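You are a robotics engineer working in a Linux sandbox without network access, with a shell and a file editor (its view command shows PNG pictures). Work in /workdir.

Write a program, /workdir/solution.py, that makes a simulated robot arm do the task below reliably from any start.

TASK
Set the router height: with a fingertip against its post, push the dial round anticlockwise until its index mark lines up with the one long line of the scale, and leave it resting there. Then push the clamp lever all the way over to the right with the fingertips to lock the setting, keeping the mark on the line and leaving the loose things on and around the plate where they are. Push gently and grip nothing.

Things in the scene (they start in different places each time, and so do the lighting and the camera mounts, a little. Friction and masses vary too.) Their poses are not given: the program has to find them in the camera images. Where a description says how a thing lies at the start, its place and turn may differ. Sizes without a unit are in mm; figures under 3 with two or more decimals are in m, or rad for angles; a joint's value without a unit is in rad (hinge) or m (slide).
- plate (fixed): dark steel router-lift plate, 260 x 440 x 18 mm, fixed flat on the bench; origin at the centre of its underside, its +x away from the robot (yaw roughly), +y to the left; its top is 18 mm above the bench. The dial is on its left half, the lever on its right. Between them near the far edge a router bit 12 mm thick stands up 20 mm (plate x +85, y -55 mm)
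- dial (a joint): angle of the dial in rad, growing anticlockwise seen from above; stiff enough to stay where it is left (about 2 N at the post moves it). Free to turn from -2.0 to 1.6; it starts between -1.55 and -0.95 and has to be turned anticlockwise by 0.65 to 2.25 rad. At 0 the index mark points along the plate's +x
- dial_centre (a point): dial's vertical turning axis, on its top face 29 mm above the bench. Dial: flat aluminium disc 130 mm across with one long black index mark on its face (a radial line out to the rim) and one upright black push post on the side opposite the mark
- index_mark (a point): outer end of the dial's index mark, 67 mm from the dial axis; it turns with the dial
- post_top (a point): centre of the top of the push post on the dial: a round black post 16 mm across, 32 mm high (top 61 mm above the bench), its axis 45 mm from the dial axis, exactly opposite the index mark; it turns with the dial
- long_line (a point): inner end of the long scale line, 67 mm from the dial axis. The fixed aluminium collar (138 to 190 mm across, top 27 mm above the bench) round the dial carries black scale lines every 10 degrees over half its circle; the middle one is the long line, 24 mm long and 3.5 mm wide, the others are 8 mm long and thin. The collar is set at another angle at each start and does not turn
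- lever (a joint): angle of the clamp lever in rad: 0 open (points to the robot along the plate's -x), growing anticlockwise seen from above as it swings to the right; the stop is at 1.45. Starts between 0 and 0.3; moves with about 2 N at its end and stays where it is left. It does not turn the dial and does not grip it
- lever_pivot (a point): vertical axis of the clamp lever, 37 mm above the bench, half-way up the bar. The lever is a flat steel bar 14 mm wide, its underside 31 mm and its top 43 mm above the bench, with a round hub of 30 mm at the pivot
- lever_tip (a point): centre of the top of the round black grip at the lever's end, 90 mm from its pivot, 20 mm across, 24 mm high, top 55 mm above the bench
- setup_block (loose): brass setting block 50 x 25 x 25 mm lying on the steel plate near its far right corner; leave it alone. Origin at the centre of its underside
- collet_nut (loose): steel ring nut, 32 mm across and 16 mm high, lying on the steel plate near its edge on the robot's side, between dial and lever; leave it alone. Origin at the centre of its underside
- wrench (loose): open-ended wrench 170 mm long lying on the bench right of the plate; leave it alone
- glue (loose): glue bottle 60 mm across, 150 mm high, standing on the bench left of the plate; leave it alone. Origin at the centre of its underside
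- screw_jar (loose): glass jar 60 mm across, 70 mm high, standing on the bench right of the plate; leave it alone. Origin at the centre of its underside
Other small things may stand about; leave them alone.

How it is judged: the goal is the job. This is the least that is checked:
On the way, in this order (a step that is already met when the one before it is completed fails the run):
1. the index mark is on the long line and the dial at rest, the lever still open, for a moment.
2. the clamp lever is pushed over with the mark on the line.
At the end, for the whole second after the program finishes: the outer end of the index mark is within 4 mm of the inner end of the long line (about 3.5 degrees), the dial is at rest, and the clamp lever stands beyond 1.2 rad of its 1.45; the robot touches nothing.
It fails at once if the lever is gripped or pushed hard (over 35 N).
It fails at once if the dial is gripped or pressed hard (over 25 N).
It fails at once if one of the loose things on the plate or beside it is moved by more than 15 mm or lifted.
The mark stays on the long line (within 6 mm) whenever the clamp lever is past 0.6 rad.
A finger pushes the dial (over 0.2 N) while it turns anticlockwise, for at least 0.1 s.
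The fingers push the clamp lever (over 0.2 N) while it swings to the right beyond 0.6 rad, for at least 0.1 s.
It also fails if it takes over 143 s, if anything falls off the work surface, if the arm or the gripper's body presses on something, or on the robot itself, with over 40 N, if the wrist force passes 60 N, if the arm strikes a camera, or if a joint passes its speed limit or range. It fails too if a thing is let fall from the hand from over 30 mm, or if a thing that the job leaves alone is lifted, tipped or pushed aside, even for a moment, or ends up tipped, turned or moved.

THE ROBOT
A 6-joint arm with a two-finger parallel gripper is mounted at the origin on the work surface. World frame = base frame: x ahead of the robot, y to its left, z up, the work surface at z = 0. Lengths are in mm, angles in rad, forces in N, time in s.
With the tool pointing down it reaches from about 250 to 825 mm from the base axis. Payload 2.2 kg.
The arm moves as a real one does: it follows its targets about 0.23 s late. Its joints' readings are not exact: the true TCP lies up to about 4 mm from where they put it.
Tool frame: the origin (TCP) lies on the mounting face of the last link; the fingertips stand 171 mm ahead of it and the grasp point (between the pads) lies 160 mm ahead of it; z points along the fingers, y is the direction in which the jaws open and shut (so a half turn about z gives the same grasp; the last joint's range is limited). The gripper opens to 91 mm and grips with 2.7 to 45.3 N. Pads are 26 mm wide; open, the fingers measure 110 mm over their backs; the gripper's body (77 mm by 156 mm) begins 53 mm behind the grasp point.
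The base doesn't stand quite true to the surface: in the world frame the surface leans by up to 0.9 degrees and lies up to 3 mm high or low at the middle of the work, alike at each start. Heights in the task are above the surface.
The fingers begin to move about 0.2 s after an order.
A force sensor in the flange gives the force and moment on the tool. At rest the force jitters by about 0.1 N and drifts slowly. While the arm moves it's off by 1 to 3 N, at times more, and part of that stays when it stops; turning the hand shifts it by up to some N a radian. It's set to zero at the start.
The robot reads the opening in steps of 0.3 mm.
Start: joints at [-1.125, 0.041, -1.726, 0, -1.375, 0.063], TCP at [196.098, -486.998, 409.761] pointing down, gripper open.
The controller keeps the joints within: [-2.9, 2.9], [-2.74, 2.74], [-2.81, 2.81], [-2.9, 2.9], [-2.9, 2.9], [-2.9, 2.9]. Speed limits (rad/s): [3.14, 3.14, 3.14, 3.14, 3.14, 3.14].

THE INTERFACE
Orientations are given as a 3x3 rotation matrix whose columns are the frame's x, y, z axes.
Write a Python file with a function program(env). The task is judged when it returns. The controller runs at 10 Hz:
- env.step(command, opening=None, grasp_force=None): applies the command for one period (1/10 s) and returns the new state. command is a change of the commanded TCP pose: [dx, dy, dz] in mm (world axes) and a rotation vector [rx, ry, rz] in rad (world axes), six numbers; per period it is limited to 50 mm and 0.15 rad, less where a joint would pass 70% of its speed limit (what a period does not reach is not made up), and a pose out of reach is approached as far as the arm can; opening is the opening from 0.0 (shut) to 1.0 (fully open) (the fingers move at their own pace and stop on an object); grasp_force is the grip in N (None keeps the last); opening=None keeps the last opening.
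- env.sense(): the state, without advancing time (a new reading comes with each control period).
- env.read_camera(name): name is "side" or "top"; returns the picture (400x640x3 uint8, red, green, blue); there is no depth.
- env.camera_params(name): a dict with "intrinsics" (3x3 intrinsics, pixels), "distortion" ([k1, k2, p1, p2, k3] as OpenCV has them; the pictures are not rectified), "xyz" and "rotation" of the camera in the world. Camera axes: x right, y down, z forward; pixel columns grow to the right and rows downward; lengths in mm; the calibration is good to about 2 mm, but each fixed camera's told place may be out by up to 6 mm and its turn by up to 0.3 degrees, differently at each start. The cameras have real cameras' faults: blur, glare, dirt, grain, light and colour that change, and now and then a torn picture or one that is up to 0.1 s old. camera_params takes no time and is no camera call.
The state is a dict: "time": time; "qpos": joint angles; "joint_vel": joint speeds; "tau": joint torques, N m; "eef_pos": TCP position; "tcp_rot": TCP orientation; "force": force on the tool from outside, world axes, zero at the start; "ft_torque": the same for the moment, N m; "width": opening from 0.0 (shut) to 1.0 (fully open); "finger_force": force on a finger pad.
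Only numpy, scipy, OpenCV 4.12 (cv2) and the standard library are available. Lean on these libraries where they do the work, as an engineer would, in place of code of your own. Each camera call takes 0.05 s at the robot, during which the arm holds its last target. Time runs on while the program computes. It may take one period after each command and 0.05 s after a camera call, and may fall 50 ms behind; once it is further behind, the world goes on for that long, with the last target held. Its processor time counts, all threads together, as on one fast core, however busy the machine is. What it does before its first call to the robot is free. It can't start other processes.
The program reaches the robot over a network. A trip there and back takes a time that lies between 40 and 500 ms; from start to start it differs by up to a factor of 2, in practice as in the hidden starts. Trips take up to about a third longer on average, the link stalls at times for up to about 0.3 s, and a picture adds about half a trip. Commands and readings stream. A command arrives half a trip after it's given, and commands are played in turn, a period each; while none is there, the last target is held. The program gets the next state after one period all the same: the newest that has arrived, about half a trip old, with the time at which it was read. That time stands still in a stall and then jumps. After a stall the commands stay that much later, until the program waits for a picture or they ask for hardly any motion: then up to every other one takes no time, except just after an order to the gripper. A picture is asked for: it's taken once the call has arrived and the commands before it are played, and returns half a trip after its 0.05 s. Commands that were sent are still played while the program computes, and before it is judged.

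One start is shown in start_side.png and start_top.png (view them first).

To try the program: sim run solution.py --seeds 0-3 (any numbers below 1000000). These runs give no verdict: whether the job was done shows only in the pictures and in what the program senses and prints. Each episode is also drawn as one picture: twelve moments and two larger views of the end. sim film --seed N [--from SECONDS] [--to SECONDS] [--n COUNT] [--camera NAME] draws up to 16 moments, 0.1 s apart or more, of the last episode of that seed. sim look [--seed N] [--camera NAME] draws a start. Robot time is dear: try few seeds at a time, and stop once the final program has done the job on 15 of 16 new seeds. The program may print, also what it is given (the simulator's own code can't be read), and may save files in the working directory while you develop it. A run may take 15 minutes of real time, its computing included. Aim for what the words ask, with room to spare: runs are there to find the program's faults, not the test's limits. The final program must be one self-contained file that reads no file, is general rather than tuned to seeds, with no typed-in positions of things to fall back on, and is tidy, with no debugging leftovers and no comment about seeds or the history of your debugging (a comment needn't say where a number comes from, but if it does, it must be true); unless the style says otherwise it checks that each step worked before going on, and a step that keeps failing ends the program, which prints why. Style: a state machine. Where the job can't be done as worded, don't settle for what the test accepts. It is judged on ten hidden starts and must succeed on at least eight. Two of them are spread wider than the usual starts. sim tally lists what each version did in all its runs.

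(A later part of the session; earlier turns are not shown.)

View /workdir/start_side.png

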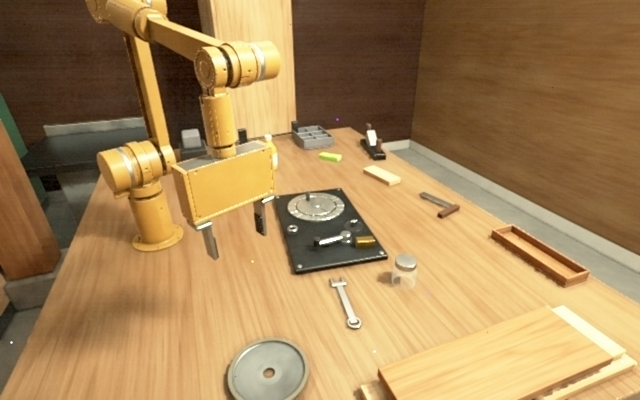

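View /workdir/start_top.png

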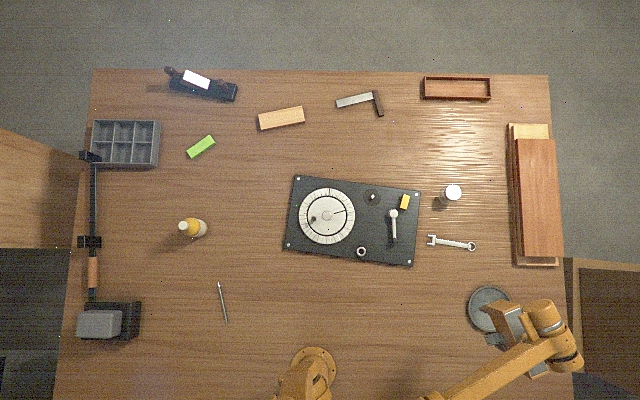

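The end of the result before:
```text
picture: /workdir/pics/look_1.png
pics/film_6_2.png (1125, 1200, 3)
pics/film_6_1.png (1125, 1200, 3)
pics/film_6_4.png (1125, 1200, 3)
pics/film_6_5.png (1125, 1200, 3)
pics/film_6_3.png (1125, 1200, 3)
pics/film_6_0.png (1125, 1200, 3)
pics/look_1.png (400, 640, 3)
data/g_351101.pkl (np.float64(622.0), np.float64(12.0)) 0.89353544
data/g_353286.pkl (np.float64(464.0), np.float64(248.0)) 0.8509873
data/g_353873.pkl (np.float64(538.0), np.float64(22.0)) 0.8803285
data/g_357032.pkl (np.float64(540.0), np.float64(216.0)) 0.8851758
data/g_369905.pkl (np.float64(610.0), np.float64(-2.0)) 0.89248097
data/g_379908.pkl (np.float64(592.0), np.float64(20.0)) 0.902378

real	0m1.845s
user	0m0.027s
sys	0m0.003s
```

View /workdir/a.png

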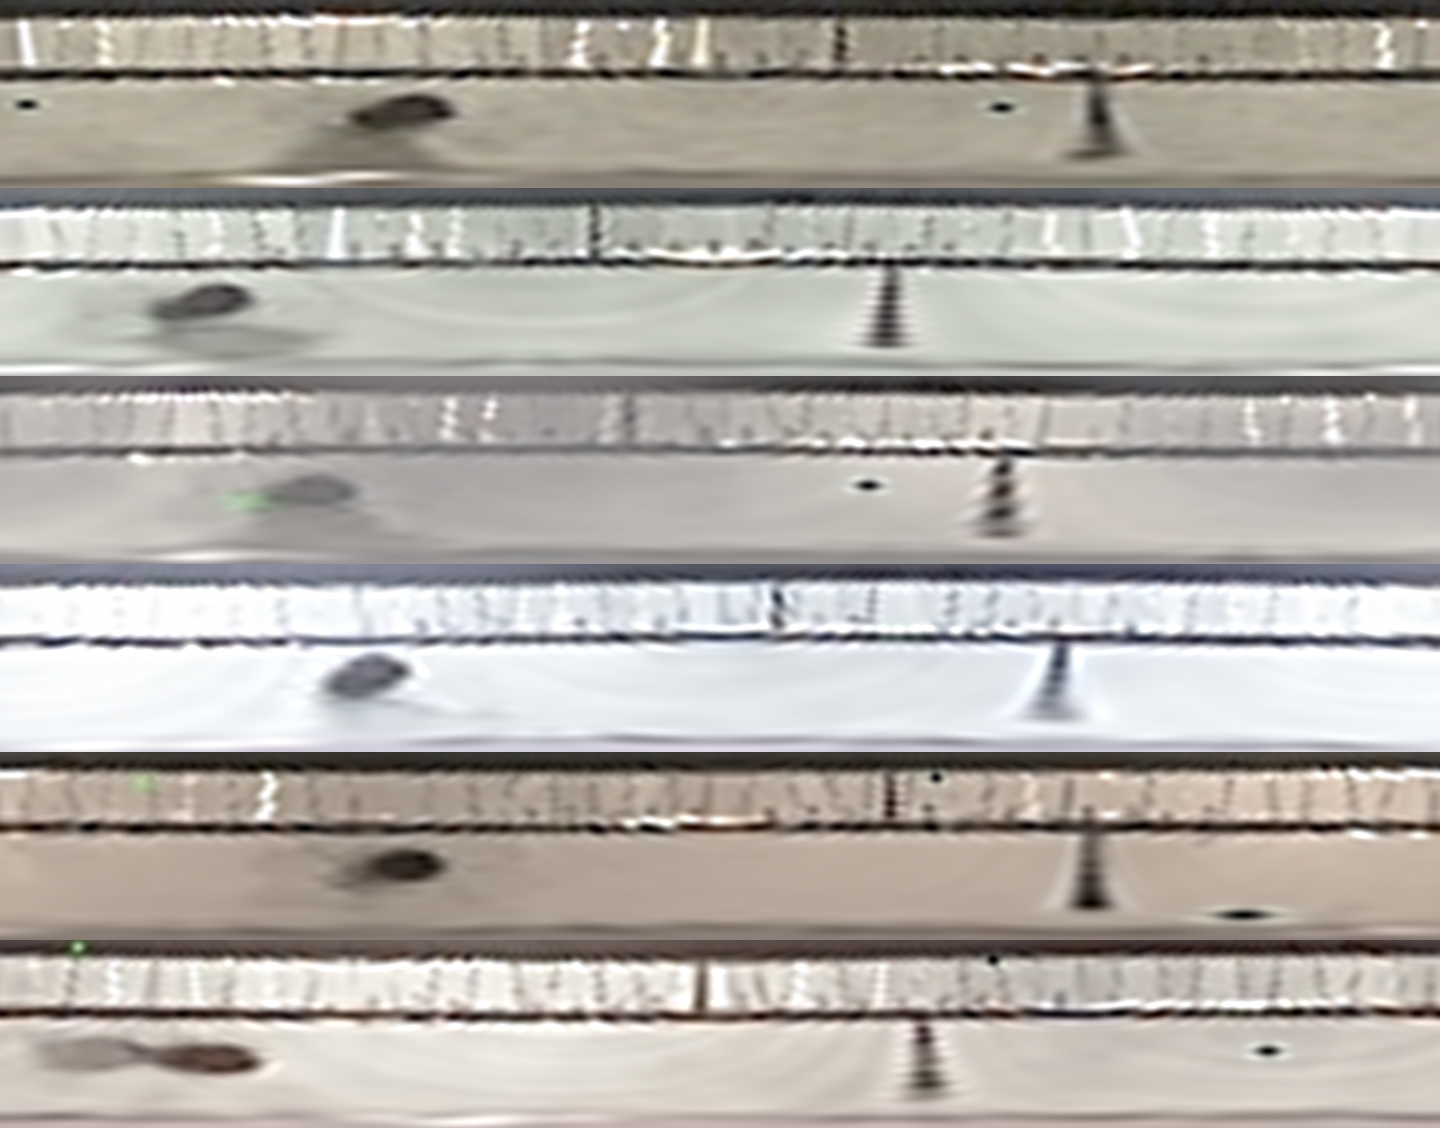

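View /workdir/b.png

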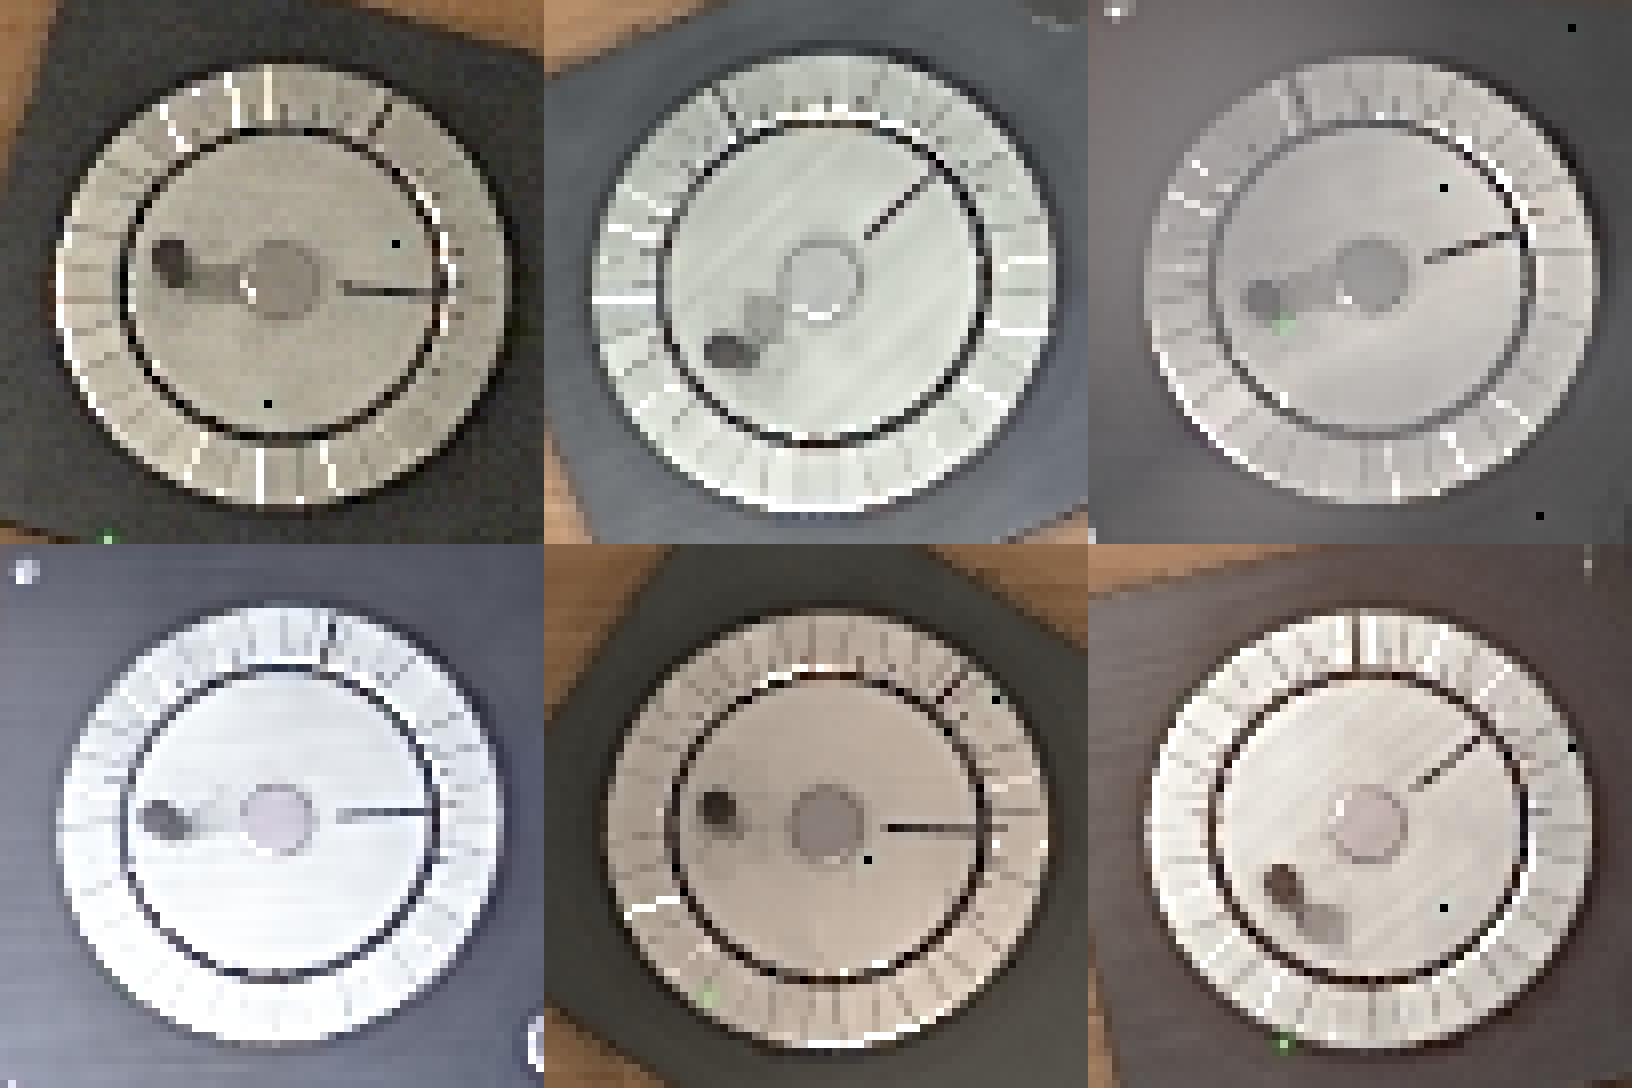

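```bash
cd /workdir; mkdir -p looks; for s in $(seq 0 79); do p=$(sim look --seed $s --camera top | awk '{print $2}'); mv $p looks/t_$(printf %03d $s).png; done; ls looks | wc -l; sim tally
python3 -c "
import cv2,glob,numpy as np
I=[cv2.imread(f)[110:310,190:490] for f in sorted(glob.glob('looks/t_*'))][:48]
cv2.imwrite('a.png',np.vstack([np.hstack(I[i:i+6]) for i in range(0,48,6)]))"
```

View /workdir/a.png

```text
80
version 1, grab.py: 6 runs, on seeds 0-5; peak wrist force 0 N, highest fall 0 mm, largest shift of a thing to be left alone 0 mm
The program as it stands hasn't run.
```

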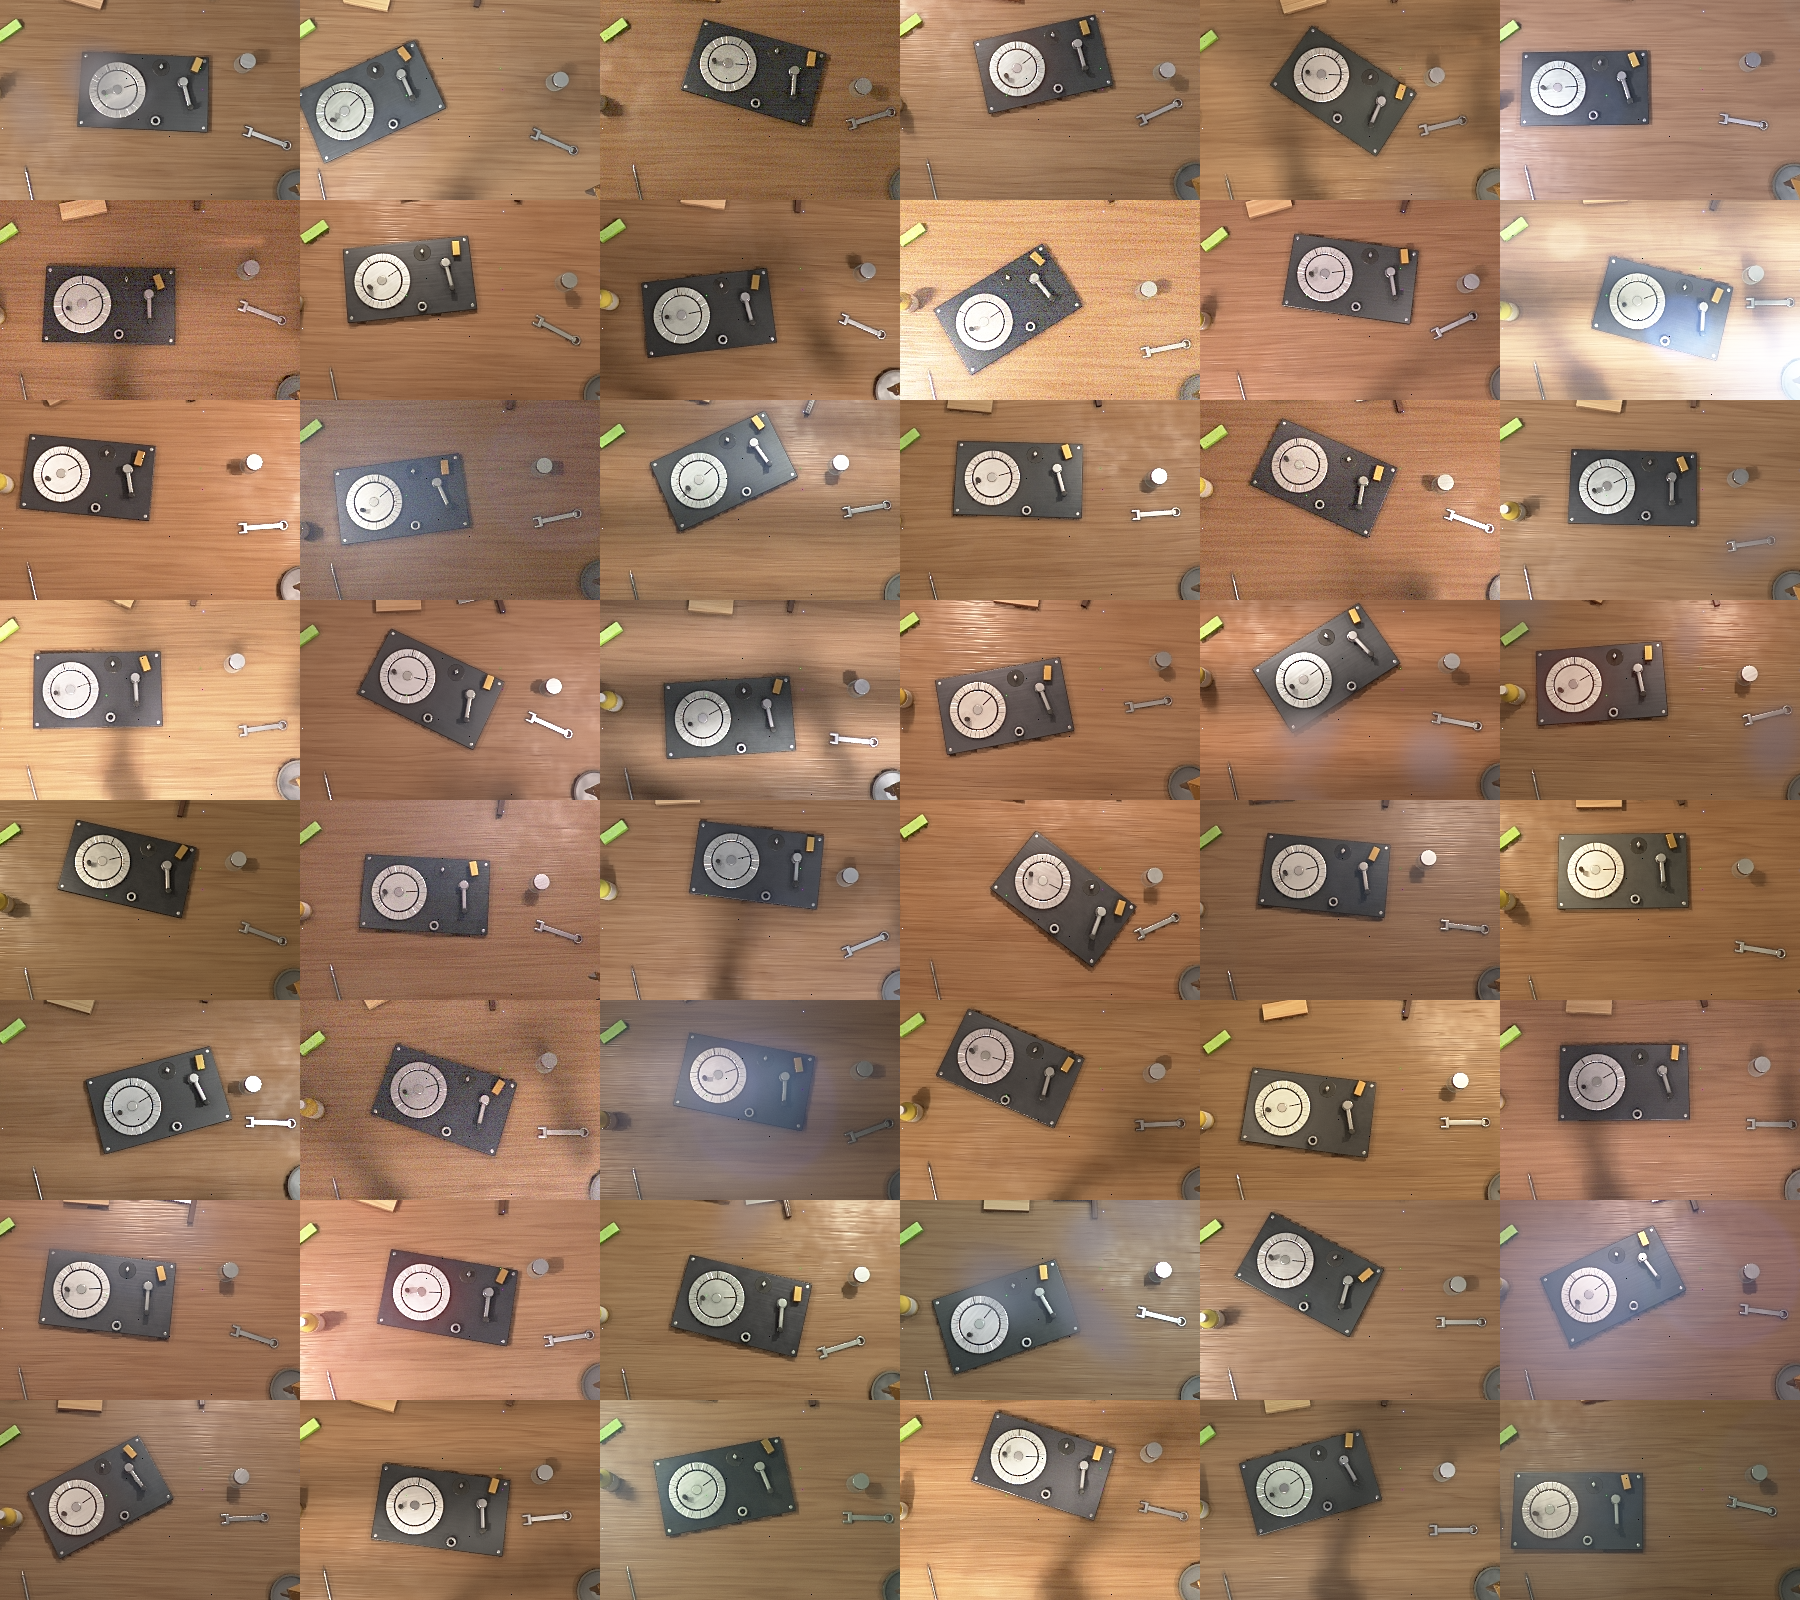

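```bash
cd /workdir; cat > per.py <<'E'
import cv2
import numpy as np
from scipy import ndimage, optimize

# Sizes from the task description (mm, rad).
PLATE_HALF = np.array([130.0, 220.0])
PLATE_TOP = 18.0
DIAL_TOP = 29.0
COLLAR_TOP = 27.0
GAP_RADIUS = 67.0
COLLAR_RADIUS = 95.0
LEVER_TOP = 43.0
LEVER_STOP = 1.45


def unit(angle):
    """Horizontal unit vector(s) at the given angle(s)."""
    return np.stack([np.cos(angle), np.sin(angle)], -1)


def turned(points, angle):
    """Points (..., 2) turned anticlockwise about the origin."""
    c, s = np.cos(angle), np.sin(angle)
    x, y = points[..., 0], points[..., 1]
    return np.stack([c * x - s * y, s * x + c * y], -1)


def grid(xs, ys):
    return np.stack(np.meshgrid(xs, ys, indexing="ij"), -1)


def maximise(score, start, steps):
    """Local maximum of score near start, and the score there."""
    start = np.asarray(start, float)
    simplex = np.vstack([start, start + np.diag(steps)])
    fit = optimize.minimize(lambda p: -score(p), start, method="Nelder-Mead",
                            options=dict(initial_simplex=simplex, xatol=0.01, fatol=1e-3, maxfev=200))
    return fit.x, -fit.fun


class View:
    """A picture that is sampled at world points on horizontal planes."""

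    def __init__(self, picture, camera):
        self.colour = picture.astype(np.float32)
        self.grey = self.colour.mean(-1)
        self.camera = camera

    def pixels(self, xy, z):
        cam = self.camera
        p = (np.concatenate([xy, np.full(xy.shape[:-1] + (1,), z)], -1) - cam["xyz"]) @ cam["rotation"]
        x, y = p[..., 0] / p[..., 2], p[..., 1] / p[..., 2]
        k1, k2, p1, p2, k3 = cam["distortion"]
        r2 = x * x + y * y
        gain = 1 + r2 * (k1 + r2 * (k2 + r2 * k3))
        k = cam["intrinsics"]
        u = k[0, 0] * (x * gain + 2 * p1 * x * y + p2 * (r2 + 2 * x * x)) + k[0, 2]
        v = k[1, 1] * (y * gain + p1 * (r2 + 2 * y * y) + 2 * p2 * x * y) + k[1, 2]
        return u.astype(np.float32), v.astype(np.float32)

    def sample(self, xy, z, colour=False):
        """Brightness (or colour) at an (n, m, 2) array of points at height z."""
        return cv2.remap(self.colour if colour else self.grey, *self.pixels(xy, z),
                         cv2.INTER_CUBIC, borderMode=cv2.BORDER_REPLICATE)

    def polar(self, centre, radii, angles, z):
        return self.sample(centre + radii[:, None, None] * unit(angles), z)


def find_dial(view):
    """Centre of the dial and the match quality: a bright disc with a dark ring in it."""
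    pitch = 2.5
    points = grid(np.arange(200, 950, pitch), np.arange(-550, 650, pitch))
    n = int(106 / pitch)
    r = np.hypot(*np.mgrid[-n:n + 1, -n:n + 1]) * pitch
    template = ((r < COLLAR_RADIUS) & (abs(r - GAP_RADIUS) > 2.5)).astype(np.float32)
    match = cv2.matchTemplate(view.sample(points, COLLAR_TOP), template, cv2.TM_CCOEFF_NORMED)
    i, j = np.unravel_index(match.argmax(), match.shape)
    return refine_dial(view, points[i + n, j + n]), match[i, j]


def refine_dial(view, centre):
    """Fit a circle to the dark gap between dial and collar."""
    angles = np.radians(np.arange(0, 360, 3.0))
    radii = GAP_RADIUS + np.arange(-6, 6.1, 0.25)
    design = np.column_stack([unit(angles), np.ones_like(angles)])
    for _ in range(2):
        ring = ndimage.gaussian_filter(view.polar(centre, radii, angles, (DIAL_TOP + COLLAR_TOP) / 2),
                                       (3, 1), mode=("nearest", "wrap"))
        offsets = radii[ring.argmin(0)] - GAP_RADIUS
        fit = optimize.least_squares(lambda p: design @ p - offsets, np.zeros(3), loss="soft_l1", f_scale=0.5)
        centre = centre + fit.x[:2]
    return centre


def find_plate(view, dial):
    """Centre and yaw of the plate: the rectangle round the dial with the strongest colour edge."""
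    t = np.linspace(-0.9, 0.9, 24)
    one = np.ones_like(t)
    sides = [(one, t), (-one, t), (t, one), (t, -one)]
    outline = np.vstack([np.column_stack(s) for s in sides]) * PLATE_HALF
    normals = np.repeat([[1, 0], [-1, 0], [0, 1], [0, -1]], len(t), axis=0)

    def contrast(centres, yaw, reach):
        inside, outside = (view.sample(centres[:, None] + turned(outline + s * normals, yaw), PLATE_TOP, True)
                           for s in (-reach, reach))
        return np.sqrt(np.linalg.norm(outside - inside, axis=-1)).mean(-1)

    shifts = grid(np.arange(-32, 33, 8.0), np.arange(-125, -60, 8.0)).reshape(-1, 2)
    best = (-1.0,)
    for yaw in np.arange(-1.2, 1.2, 0.04):
        centres = dial + turned(shifts, yaw)
        scores = contrast(centres, yaw, 8.0)
        best = max(best, (scores.max(), *centres[scores.argmax()], yaw))
    pose = best[1:]
    for reach in (5.0, 2.5):
        pose, _ = maximise(lambda p: contrast(p[None, :2], p[2], reach)[0], pose, [3, 3, 0.02])
    return pose[:2], pose[2]


def lever_template(points):
    """Expected look of the lever at points in its own frame: bright hub and bar on a dark ground."""
    x, y = points[..., 0], points[..., 1]
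    hub = 15 - np.hypot(x, y)
    bar = np.minimum(7 - abs(y), np.minimum(x, 78 - x))
    return np.clip(0.5 + np.maximum(hub, bar) / 4, 0, 1).astype(np.float32)


LEVER_PATCH = grid(np.arange(-22, 74.1, 2.0), np.arange(-20, 20.1, 2.0))
LEVER_LOOK = lever_template(LEVER_PATCH)


def lever_match(view, pivot, heading):
    seen = view.sample(pivot + turned(LEVER_PATCH, heading), LEVER_TOP)
    return float(cv2.matchTemplate(seen, LEVER_LOOK, cv2.TM_CCOEFF_NORMED)[0, 0])


def find_lever(view, plate, yaw):
    """Pivot and world heading of the open lever on the plate's right half, and the match quality."""
    area = grid(np.arange(-130, 150, 2.0), np.arange(-90, 90, 2.0))
    middle = plate + turned(np.array([0.0, -PLATE_HALF[1] / 2]), yaw)
    best = (-1.0,)
    for heading in yaw + np.pi + np.arange(-0.1, 0.55, 0.05):
        points = middle + turned(area, heading)
        match = cv2.matchTemplate(view.sample(points, LEVER_TOP), LEVER_LOOK, cv2.TM_CCOEFF_NORMED)
        i, j = np.unravel_index(match.argmax(), match.shape)
        best = max(best, (match[i, j], *(points[i, j] - turned(LEVER_PATCH[0, 0], heading)), heading))
    pose, quality = maximise(lambda p: lever_match(view, p[:2], p[2]), best[1:], [1.5, 1.5, 0.03])
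    return pose[:2], pose[2], quality


def darkness(view, centre, radii, angles, z):
    """How much darker than its neighbours along the circle each polar sample is (0 to 1)."""
    ring = view.polar(centre, radii, angles, z)
    ground = ndimage.median_filter(ring, (1, 41), mode="nearest")
    return np.clip(1 - ring / np.maximum(ground, 1), 0, 1)


def find_radial_line(view, centre, radii, low, high, z):
    """World angle of the darkest radial line between two angles, its darkness, and the runner-up's."""
    step = np.radians(0.5)
    angles = np.arange(low, high, step)
    dark = ndimage.gaussian_filter1d(darkness(view, centre, radii, angles, z), 1.5, axis=1)
    profile = np.sort(dark, axis=0)[:int(0.7 * len(radii))].mean(0)
    peak = angles[profile.argmax()]
    near = abs(angles - peak) < np.radians(4)
    weight = np.maximum(profile[near] - 0.4 * profile.max(), 0) + 1e-9
    return np.average(angles[near], weights=weight), profile.max(), profile[~near].max()
E
cat > t.py <<'E'
import pickle,glob,time
from per import *
D=[pickle.load(open(f,'rb')) for f in sorted(glob.glob('data/g_*'))]
nom=dict(D[0]['cam']['top']); nom['xyz']=np.mean([d['cam']['top']['xyz'] for d in D],0)
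from scipy.spatial.transform import Rotation as Ro
nom['rotation']=Ro.from_matrix([d['cam']['top']['rotation'] for d in D]).mean().as_matrix()
V=[View(np.median(d['top'],0),d['cam']['top']) for d in D]+[View(cv2.imread(f)[...,::-1],nom) for f in sorted(glob.glob('looks/t_*'))]
if __name__=='__main__':
  np.set_printoptions(precision=1,suppress=True)
  res=[];P=[]
  for k,v in enumerate(V):
    t=time.process_time()
    c,q=find_dial(v); p,yaw=find_plate(v,c); pv,h,ql=find_lever(v,p,yaw)
    m=find_radial_line(v,c,np.arange(28,63,1.5),yaw-2.1,yaw+1.6,29)
    l=find_radial_line(v,c,np.arange(72,90,1.),yaw-.55,yaw+.95,27)
    print(k-6,c,'%.2f yaw %.2f'%(q,yaw),turned(c-p,-yaw),turned(pv-p,-yaw),'lev %.2f q %.2f'%(h-yaw-np.pi,ql),'mark %.2f %.2f %.2f'%(m[0]-yaw,*m[1:]),'line %.3f %.3f %.3f r %.1f'%(l[0]-yaw,*l[1:],l[1]/l[2]),'t %.2f'%(time.process_time()-t))
    res.append((c,yaw,l[0]))
    P.append(v.polar(c,np.arange(100,60,-.5),l[0]-np.radians(np.arange(-180,180,.25)),27))
  pickle.dump(res,open('res.pkl','wb'))
  M=np.mean([p/np.median(p) for p in P],0)
  cv2.imwrite('a.png',np.vstack([((M-.6)*400).clip(0,255)]+P[6:22]).clip(0,255).astype('u1'))
E
python3 t.py
```

View /workdir/a.png

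```text
-6 [622.2  12.8] 0.90 yaw -0.28 [ 0.9 92.7] [  36.1 -125.3] lev 0.21 q 0.85 mark -1.38 0.43 0.02 line -0.247 0.416 0.061 r 6.8 t 0.12
-5 [464.9 248.1] 0.86 yaw 0.45 [ 0.4 92.4] [  35.4 -124.9] lev 0.01 q 0.90 mark -1.20 0.53 0.02 line 0.108 0.276 0.030 r 9.3 t 0.11
-4 [538.5  22.8] 0.88 yaw -0.03 [ 0.2 89. ] [  36.2 -131. ] lev 0.26 q 0.92 mark -1.21 0.41 0.03 line 0.425 0.219 0.045 r 4.8 t 0.11
-3 [541.  215.4] 0.89 yaw 0.01 [ 0.3 99.2] [  34.5 -117.9] lev 0.30 q 0.90 mark -1.50 0.37 0.03 line -0.255 0.394 0.095 r 4.2 t 0.10
-2 [609.8  -2.4] 0.90 yaw -0.62 [ 0.  89.1] [  34.6 -129.5] lev 0.15 q 0.91 mark -1.00 0.50 0.07 line -0.119 0.495 0.104 r 4.8 t 0.11
-1 [591.   19.6] 0.90 yaw 0.24 [-0.6 90.2] [  37.1 -128.9] lev 0.05 q 0.90 mark -1.11 0.47 0.02 line -0.148 0.489 0.117 r 4.2 t 0.11
0 [536.5  21.4] 0.87 yaw -0.05 [  0.3 103.2] [  36.4 -116.5] lev 0.27 q 0.92 mark -1.21 0.41 0.03 line 0.426 0.219 0.046 r 4.7 t 0.11
1 [463.6 262.5] 0.85 yaw 0.42 [-1.  89.3] [  37.  -132.3] lev 0.03 q 0.90 mark -1.20 0.54 0.03 line 0.125 0.296 0.059 r 5.0 t 0.11
2 [627.5 -14.9] 0.87 yaw -0.28 [-1.9 91.3] [  33.5 -129.5] lev 0.21 q 0.83 mark -1.38 0.40 0.03 line -0.252 0.369 0.094 r 3.9 t 0.10
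3 [610.2  22.7] 0.91 yaw 0.23 [-1.9 91. ] [  34.2 -127.2] lev 0.04 q 0.90 mark -1.11 0.47 0.02 line -0.155 0.467 0.101 r 4.6 t 0.11
4 [589.2   7.5] 0.89 yaw -0.59 [-1.  87.4] [  34.5 -129.8] lev 0.15 q 0.91 mark -1.00 0.49 0.09 line -0.116 0.497 0.103 r 4.8 t 0.11
5 [542.8 221.7] 0.87 yaw 0.03 [ 1.2 95. ] [  33.3 -120.4] lev 0.30 q 0.90 mark -1.51 0.37 0.02 line -0.260 0.384 0.095 r 4.1 t 0.10
6 [488.2 137.8] 0.90 yaw -0.02 [-1.4 89.4] [  36.  -131.9] lev 0.04 q 0.94 mark -1.12 0.42 0.04 line 0.039 0.644 0.045 r 14.2 t 0.10
7 [567.6 140.2] 0.91 yaw 0.11 [-2.3 90.9] [  34.7 -127.6] lev 0.14 q 0.89 mark -1.07 0.41 0.02 line 0.525 0.285 0.074 r 3.8 t 0.11
8 [450.5 138.8] 0.89 yaw 0.12 [-1.1 85.1] [  33.1 -131.8] lev 0.13 q 0.95 mark -1.48 0.47 0.04 line 0.078 0.338 0.059 r 5.8 t 0.11
9 [428.8 130.3] 0.88 yaw 0.56 [ 1.4 95.9] [  36.9 -121.7] lev 0.14 q 0.92 mark -1.52 0.39 0.02 line 0.616 0.177 0.030 r 6.0 t 0.10
10 [591.9  -3.9] 0.88 yaw -0.15 [-1.4 92.4] [  36.9 -125.4] lev 0.29 q 0.90 mark -1.27 0.38 0.04 line 0.545 0.326 0.060 r 5.4 t 0.10
11 [498.9 -46.1] 0.79 yaw -0.26 [-1.6 87.3] [  33.5 -129.9] lev 0.18 q 0.88 mark -0.96 0.30 0.02 line -0.161 0.280 0.054 r 5.2 t 0.10
12 [591.4 211. ] 0.91 yaw -0.09 [ 0.5 88.8] [  35.7 -133.3] lev 0.24 q 0.93 mark -1.00 0.52 0.03 line -0.172 0.228 0.092 r 2.5 t 0.10
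13 [495.2 165.6] 0.88 yaw 0.14 [-0.5 95.9] [  34.8 -120.3] lev 0.31 q 0.89 mark -1.00 0.45 0.01 line -0.295 0.336 0.082 r 4.1 t 0.10
14 [569.7  83.1] 0.91 yaw 0.44 [-1.2 83.6] [  34.9 -138.9] lev 0.15 q 0.92 mark -1.27 0.50 0.02 line 0.417 0.361 0.086 r 4.2 t 0.10
15 [578.4 106.7] 0.89 yaw -0.03 [ 0.6 89.8] [  36.7 -128.8] lev 0.27 q 0.92 mark -1.27 0.43 0.04 line 0.037 0.300 0.131 r 2.3 t 0.10
16 [622.1  82.2] 0.91 yaw -0.42 [ 0.3 86.8] [  35.3 -134.2] lev 0.22 q 0.91 mark -1.52 0.42 0.03 line 0.557 0.266 0.098 r 2.7 t 0.10
17 [548.7  56.2] 0.87 yaw -0.02 [ 0.1 92.9] [  35.  -124.1] lev -0.00 q 0.90 mark -1.10 0.50 0.04 line 0.306 0.305 0.105 r 2.9 t 0.10
18 [536.4 178.5] 0.91 yaw 0.03 [-0.3 90.1] [  33.7 -128.3] lev 0.03 q 0.95 mark -1.25 0.23 0.01 line 0.279 0.310 0.046 r 6.7 t 0.10
19 [583.8  54.3] 0.90 yaw -0.45 [ 0.9 88.5] [  35. -130.] lev 0.26 q 0.91 mark -1.36 0.38 0.04 line 0.244 0.314 0.095 r 3.3 t 0.10
20 [440.6  68.3] 0.79 yaw 0.06 [-1.4 84.2] [  33.3 -131. ] lev 0.14 q 0.89 mark -1.12 0.44 0.03 line 0.693 0.491 0.100 r 4.9 t 0.10
21 [468.4 152.4] 0.87 yaw 0.20 [ 2. 89.] [  35.7 -127.6] lev 0.20 q 0.91 mark -0.99 0.65 0.04 line -0.196 0.444 0.124 r 3.6 t 0.10
22 [571.   67.5] 0.84 yaw 0.57 [ 2.9 93.6] [  42.3 -126.7] lev 0.17 q 0.89 mark -1.51 0.45 0.03 line 0.550 0.272 0.047 r 5.8 t 0.10
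23 [555.1 168.3] 0.91 yaw 0.07 [ 1.5 91.5] [  39.9 -128. ] lev 0.13 q 0.90 mark -1.10 0.45 0.03 line -0.075 0.496 0.104 r 4.8 t 0.10
24 [634.2  72.9] 0.87 yaw -0.23 [ 0.9 93.4] [  35.6 -122.1] lev 0.25 q 0.91 mark -1.10 0.44 0.04 line -0.217 0.407 0.122 r 3.3 t 0.11
25 [528.8  82.4] 0.86 yaw -0.07 [ 3.4 85.9] [  42.9 -129.1] lev 0.08 q 0.92 mark -1.46 0.56 0.03 line 0.513 0.306 0.077 r 3.9 t 0.10
26 [638.  -25.9] 0.89 yaw -0.13 [-2.2 90.7] [  34.  -129.3] lev 0.03 q 0.92 mark -1.20 0.39 0.03 line -0.127 0.322 0.043 r 7.5 t 0.10
27 [567.3 -64.8] 0.90 yaw -0.65 [ 2.5 91.5] [  37.5 -124.9] lev 0.29 q 0.93 mark -1.39 0.43 0.03 line -0.105 0.474 0.103 r 4.6 t 0.10
28 [600.9  83.9] 0.86 yaw -0.10 [ 2.6 85.3] [  38.1 -130.6] lev 0.22 q 0.94 mark -1.23 0.43 0.03 line 0.655 0.342 0.133 r 2.6 t 0.10
29 [604.4  95.6] 0.89 yaw 0.01 [ -1.9 106.3] [  35.3 -114.4] lev 0.08 q 0.88 mark -1.54 0.50 0.09 line 0.078 0.234 0.090 r 2.6 t 0.10
30 [481.3 -29.5] 0.89 yaw 0.27 [-2.8 92.4] [  33.6 -131.7] lev 0.17 q 0.94 mark -1.30 0.52 0.03 line -0.186 0.458 0.058 r 7.9 t 0.10
31 [537.   16.5] 0.89 yaw -0.33 [ 0.5 91.9] [  38.3 -128.1] lev 0.08 q 0.93 mark -0.93 0.35 0.02 line -0.115 0.336 0.085 r 4.0 t 0.10
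32 [587.3  18.8] 0.90 yaw -0.22 [-2.4 94.8] [  39.4 -125.8] lev 0.15 q 0.91 mark -1.02 0.26 0.02 line 0.383 0.278 0.090 r 3.1 t 0.09
33 [653.6 130.3] 0.87 yaw -0.42 [ 0.4 89.2] [  36. -133.] lev 0.15 q 0.93 mark -1.42 0.38 0.03 line 0.247 0.302 0.100 r 3.0 t 0.10
34 [475.7 137.3] 0.82 yaw -0.12 [ 3.1 85.5] [  37.9 -129.4] lev 0.26 q 0.93 mark -1.23 0.39 0.03 line 0.601 0.376 0.072 r 5.2 t 0.10
35 [563.5  90.4] 0.89 yaw 0.01 [ 0.4 89.4] [  37.1 -132.2] lev 0.26 q 0.90 mark -1.04 0.47 0.03 line 0.607 0.420 0.067 r 6.3 t 0.10
36 [537.8 141.3] 0.88 yaw -0.11 [-2.  89.4] [  32.9 -131.3] lev 0.04 q 0.88 mark -1.41 0.50 0.03 line 0.581 0.397 0.074 r 5.4 t 0.10
37 [529.3   7.4] 0.91 yaw -0.17 [ 0.2 89.7] [  36.4 -132.4] lev 0.02 q 0.91 mark -1.44 0.46 0.03 line -0.236 0.339 0.055 r 6.2 t 0.09
38 [508.1  23.2] 0.88 yaw -0.23 [ 2.6 85.9] [  37.4 -130.7] lev 0.14 q 0.92 mark -1.29 0.55 0.02 line 0.204 0.369 0.135 r 2.7 t 0.10
39 [421.  145.2] 0.89 yaw 0.30 [-1.1 84.4] [  42.1 -136.8] lev 0.22 q 0.92 mark -0.95 0.43 0.02 line -0.035 0.297 0.121 r 2.5 t 0.10
40 [638.5 131.1] 0.86 yaw -0.48 [-3.9 90.2] [  32.2 -131.9] lev 0.22 q 0.92 mark -1.17 0.40 0.01 line 0.040 0.302 0.060 r 5.0 t 0.10
41 [519.7 116.2] 0.88 yaw 0.43 [ 2.6 87.6] [  42.2 -129.1] lev 0.19 q 0.87 mark -1.33 0.34 0.02 line 0.325 0.219 0.051 r 4.3 t 0.10
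42 [478.1 156.9] 0.85 yaw 0.48 [ 3.1 86.9] [  39.9 -129. ] lev 0.13 q 0.88 mark -1.46 0.50 0.03 line 0.502 0.403 0.124 r 3.2 t 0.09
43 [483.2  29.6] 0.89 yaw -0.13 [-3.  89.1] [  32.2 -132.4] lev 0.13 q 0.88 mark -1.29 0.40 0.03 line -0.040 0.388 0.096 r 4.0 t 0.10
44 [535.6  89.5] 0.88 yaw 0.20 [-1.  95.1] [  35.5 -127.2] lev 0.18 q 0.92 mark -1.15 0.52 0.03 line 0.033 0.395 0.177 r 2.2 t 0.11
45 [652.   17.9] 0.91 yaw -0.30 [ 0.2 91.1] [  33.4 -129.7] lev 0.17 q 0.91 mark -1.29 0.46 0.02 line 0.274 0.365 0.056 r 6.6 t 0.10
46 [540.7 132.1] 0.90 yaw 0.27 [-2.5 90.1] [  36.9 -127.6] lev 0.25 q 0.92 mark -1.21 0.51 0.02 line 0.493 0.485 0.079 r 6.2 t 0.09
47 [469.  245.2] 0.89 yaw 0.00 [ 0.6 91. ] [  34.5 -128.2] lev 0.06 q 0.94 mark -1.26 0.35 0.03 line 0.555 0.304 0.138 r 2.2 t 0.10
48 [496.1 -17.4] 0.87 yaw 0.29 [-1.2 89.6] [  34.7 -132.1] lev 0.05 q 0.91 mark -1.09 0.53 0.02 line 0.219 0.421 0.091 r 4.6 t 0.10
49 [461.2 102.2] 0.90 yaw 0.15 [ 2.2 92. ] [  38.6 -125. ] lev 0.05 q 0.93 mark -1.25 0.48 0.02 line 0.696 0.412 0.087 r 4.8 t 0.09
50 [554.  218.6] 0.81 yaw 0.33 [-1.8 84.1] [  34.  -130.4] lev 0.07 q 0.91 mark -1.29 0.44 0.03 line 0.258 0.444 0.118 r 3.8 t 0.09
51 [546.  154.1] 0.86 yaw 0.08 [ 0.7 90.9] [  37.6 -129.6] lev 0.15 q 0.92 mark -1.28 0.49 0.04 line 0.429 0.424 0.091 r 4.7 t 0.09
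52 [572.6 130. ] 0.92 yaw -0.36 [ 0.3 84.1] [  36.7 -136. ] lev 0.28 q 0.95 mark -1.40 0.46 0.06 line -0.272 0.379 0.091 r 4.2 t 0.10
53 [560.5 184.2] 0.92 yaw 0.49 [-3.6 89.2] [  32.2 -130.6] lev 0.21 q 0.93 mark -0.94 0.50 0.03 line 0.393 0.428 0.091 r 4.7 t 0.09
54 [458.7 119. ] 0.91 yaw 0.37 [-4.6 91.3] [  34.5 -128.1] lev 0.29 q 0.91 mark -0.97 0.47 0.02 line -0.156 0.321 0.028 r 11.6 t 0.10
55 [491.6 148.8] 0.88 yaw 0.21 [ 0.9 90.2] [  35.3 -127.3] lev 0.15 q 0.89 mark -1.50 0.46 0.04 line 0.642 0.409 0.109 r 3.8 t 0.09
56 [565.5 -32.3] 0.93 yaw 0.27 [-0.5 92. ] [  35.4 -127.5] lev 0.06 q 0.91 mark -1.19 0.38 0.02 line 0.050 0.258 0.015 r 16.8 t 0.09
57 [492.5  36.1] 0.91 yaw -0.11 [ 0.4 89.1] [  37.2 -131.2] lev 0.10 q 0.91 mark -1.36 0.43 0.03 line 0.430 0.319 0.097 r 3.3 t 0.10
58 [652.8 164.6] 0.88 yaw 0.05 [-3.  89.2] [  34.3 -133.1] lev 0.28 q 0.91 mark -1.21 0.45 0.04 line -0.149 0.408 0.070 r 5.8 t 0.09
59 [590.4 190.3] 0.83 yaw 0.21 [15.4 92.1] [  49.6 -122.2] lev 0.29 q 0.88 mark -1.50 0.31 0.03 line 0.666 0.329 0.154 r 2.1 t 0.10
60 [479.6  47.7] 0.92 yaw 0.88 [-5.3 92.5] [  31.  -129.5] lev 0.08 q 0.90 mark -1.30 0.49 0.03 line 0.686 0.561 0.108 r 5.2 t 0.10
61 [510.6 155.3] 0.87 yaw 0.47 [-2.1 90. ] [  36.5 -130.9] lev 0.20 q 0.89 mark -1.43 0.52 0.03 line 0.658 0.267 0.172 r 1.5 t 0.10
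62 [588.1 222.1] 0.90 yaw -0.32 [-1.9 92.5] [  34. -124.] lev 0.07 q 0.95 mark -1.03 0.37 0.03 line 0.578 0.356 0.089 r 4.0 t 0.09
63 [598.4 127.6] 0.85 yaw -0.39 [ 3.6 89.1] [  35.  -129.6] lev 0.29 q 0.91 mark -1.33 0.42 0.05 line -0.027 0.286 0.091 r 3.1 t 0.10
64 [522.2 118.6] 0.89 yaw 0.15 [ 0.4 88.7] [  36.1 -132.2] lev 0.01 q 0.93 mark -1.45 0.43 0.03 line 0.325 0.345 0.062 r 5.6 t 0.09
65 [638.7 -18. ] 0.86 yaw -0.51 [-1.3 91. ] [  34.6 -132.4] lev -0.01 q 0.93 mark -1.47 0.48 0.04 line -0.249 0.493 0.069 r 7.1 t 0.10
66 [460.2  30.3] 0.92 yaw 0.16 [-0.9 90.9] [  35.6 -127.4] lev 0.28 q 0.86 mark -1.26 0.52 0.03 line 0.138 0.383 0.095 r 4.0 t 0.10
67 [569.6 -39.5] 0.91 yaw -0.51 [-4.7 90.1] [  30. -128.] lev 0.27 q 0.90 mark -1.49 0.46 0.03 line 0.055 0.356 0.080 r 4.4 t 0.10
68 [596.6 113.7] 0.91 yaw -0.21 [-2.5 84.9] [  33.9 -136.5] lev 0.05 q 0.92 mark -1.17 0.46 0.04 line 0.220 0.455 0.111 r 4.1 t 0.10
69 [522.3 155. ] 0.90 yaw 0.04 [ 2.8 92.2] [  39.6 -129.5] lev 0.18 q 0.92 mark -1.54 0.38 0.03 line 0.150 0.260 0.057 r 4.6 t 0.11
70 [494.6 163. ] 0.89 yaw 0.31 [-0.7 87.1] [  34.8 -130.2] lev 0.06 q 0.90 mark -1.06 0.45 0.02 line -0.273 0.326 0.090 r 3.6 t 0.10
71 [588.4  86.5] 0.89 yaw 0.36 [ 2.6 93.2] [  36.4 -125.5] lev -0.00 q 0.86 mark -1.20 0.56 0.02 line -0.109 0.341 0.088 r 3.9 t 0.10
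72 [568.2 -79.6] 0.78 yaw -0.09 [-0.6 91.6] [  35.4 -129. ] lev 0.27 q 0.89 mark -1.38 0.29 0.03 line -0.254 0.248 0.099 r 2.5 t 0.10
73 [549.7 -45.6] 0.87 yaw -0.23 [-0.8 90.5] [  37.6 -132.8] lev 0.20 q 0.92 mark -1.03 0.47 0.02 line -0.116 0.384 0.095 r 4.0 t 0.10
74 [541.2 160.1] 0.80 yaw 0.04 [ 5.7 92. ] [  37.  -122.3] lev 0.23 q 0.91 mark -0.99 0.37 0.01 line 0.431 0.180 0.038 r 4.8 t 0.10
75 [470.5 -73.6] 0.88 yaw -0.13 [ 1.7 89.7] [  38.4 -130. ] lev 0.00 q 0.90 mark -1.03 0.42 0.02 line 0.650 0.354 0.134 r 2.6 t 0.10
76 [512.5 284.3] 0.87 yaw 0.57 [-8.1 88.3] [  27.3 -133.6] lev 0.09 q 0.90 mark -1.40 0.50 0.03 line 0.660 0.295 0.108 r 2.7 t 0.10
77 [572.3 -12.9] 0.93 yaw -0.30 [ 1.2 90.6] [  36.9 -128.4] lev 0.24 q 0.90 mark -1.31 0.41 0.06 line -0.213 0.422 0.096 r 4.4 t 0.11
78 [413.2 237.1] 0.82 yaw 0.49 [ 0.5 91.4] [  37.3 -129.2] lev 0.22 q 0.90 mark -1.20 0.04 0.00 line 0.030 0.018 0.000 r 240.6 t 0.10
79 [491.2 -28.2] 0.86 yaw -0.15 [ 2.7 91. ] [  50.4 -129.4] lev 0.22 q 0.91 mark -1.44 0.66 0.03 line 0.131 0.468 0.062 r 7.5 t 0.10
```

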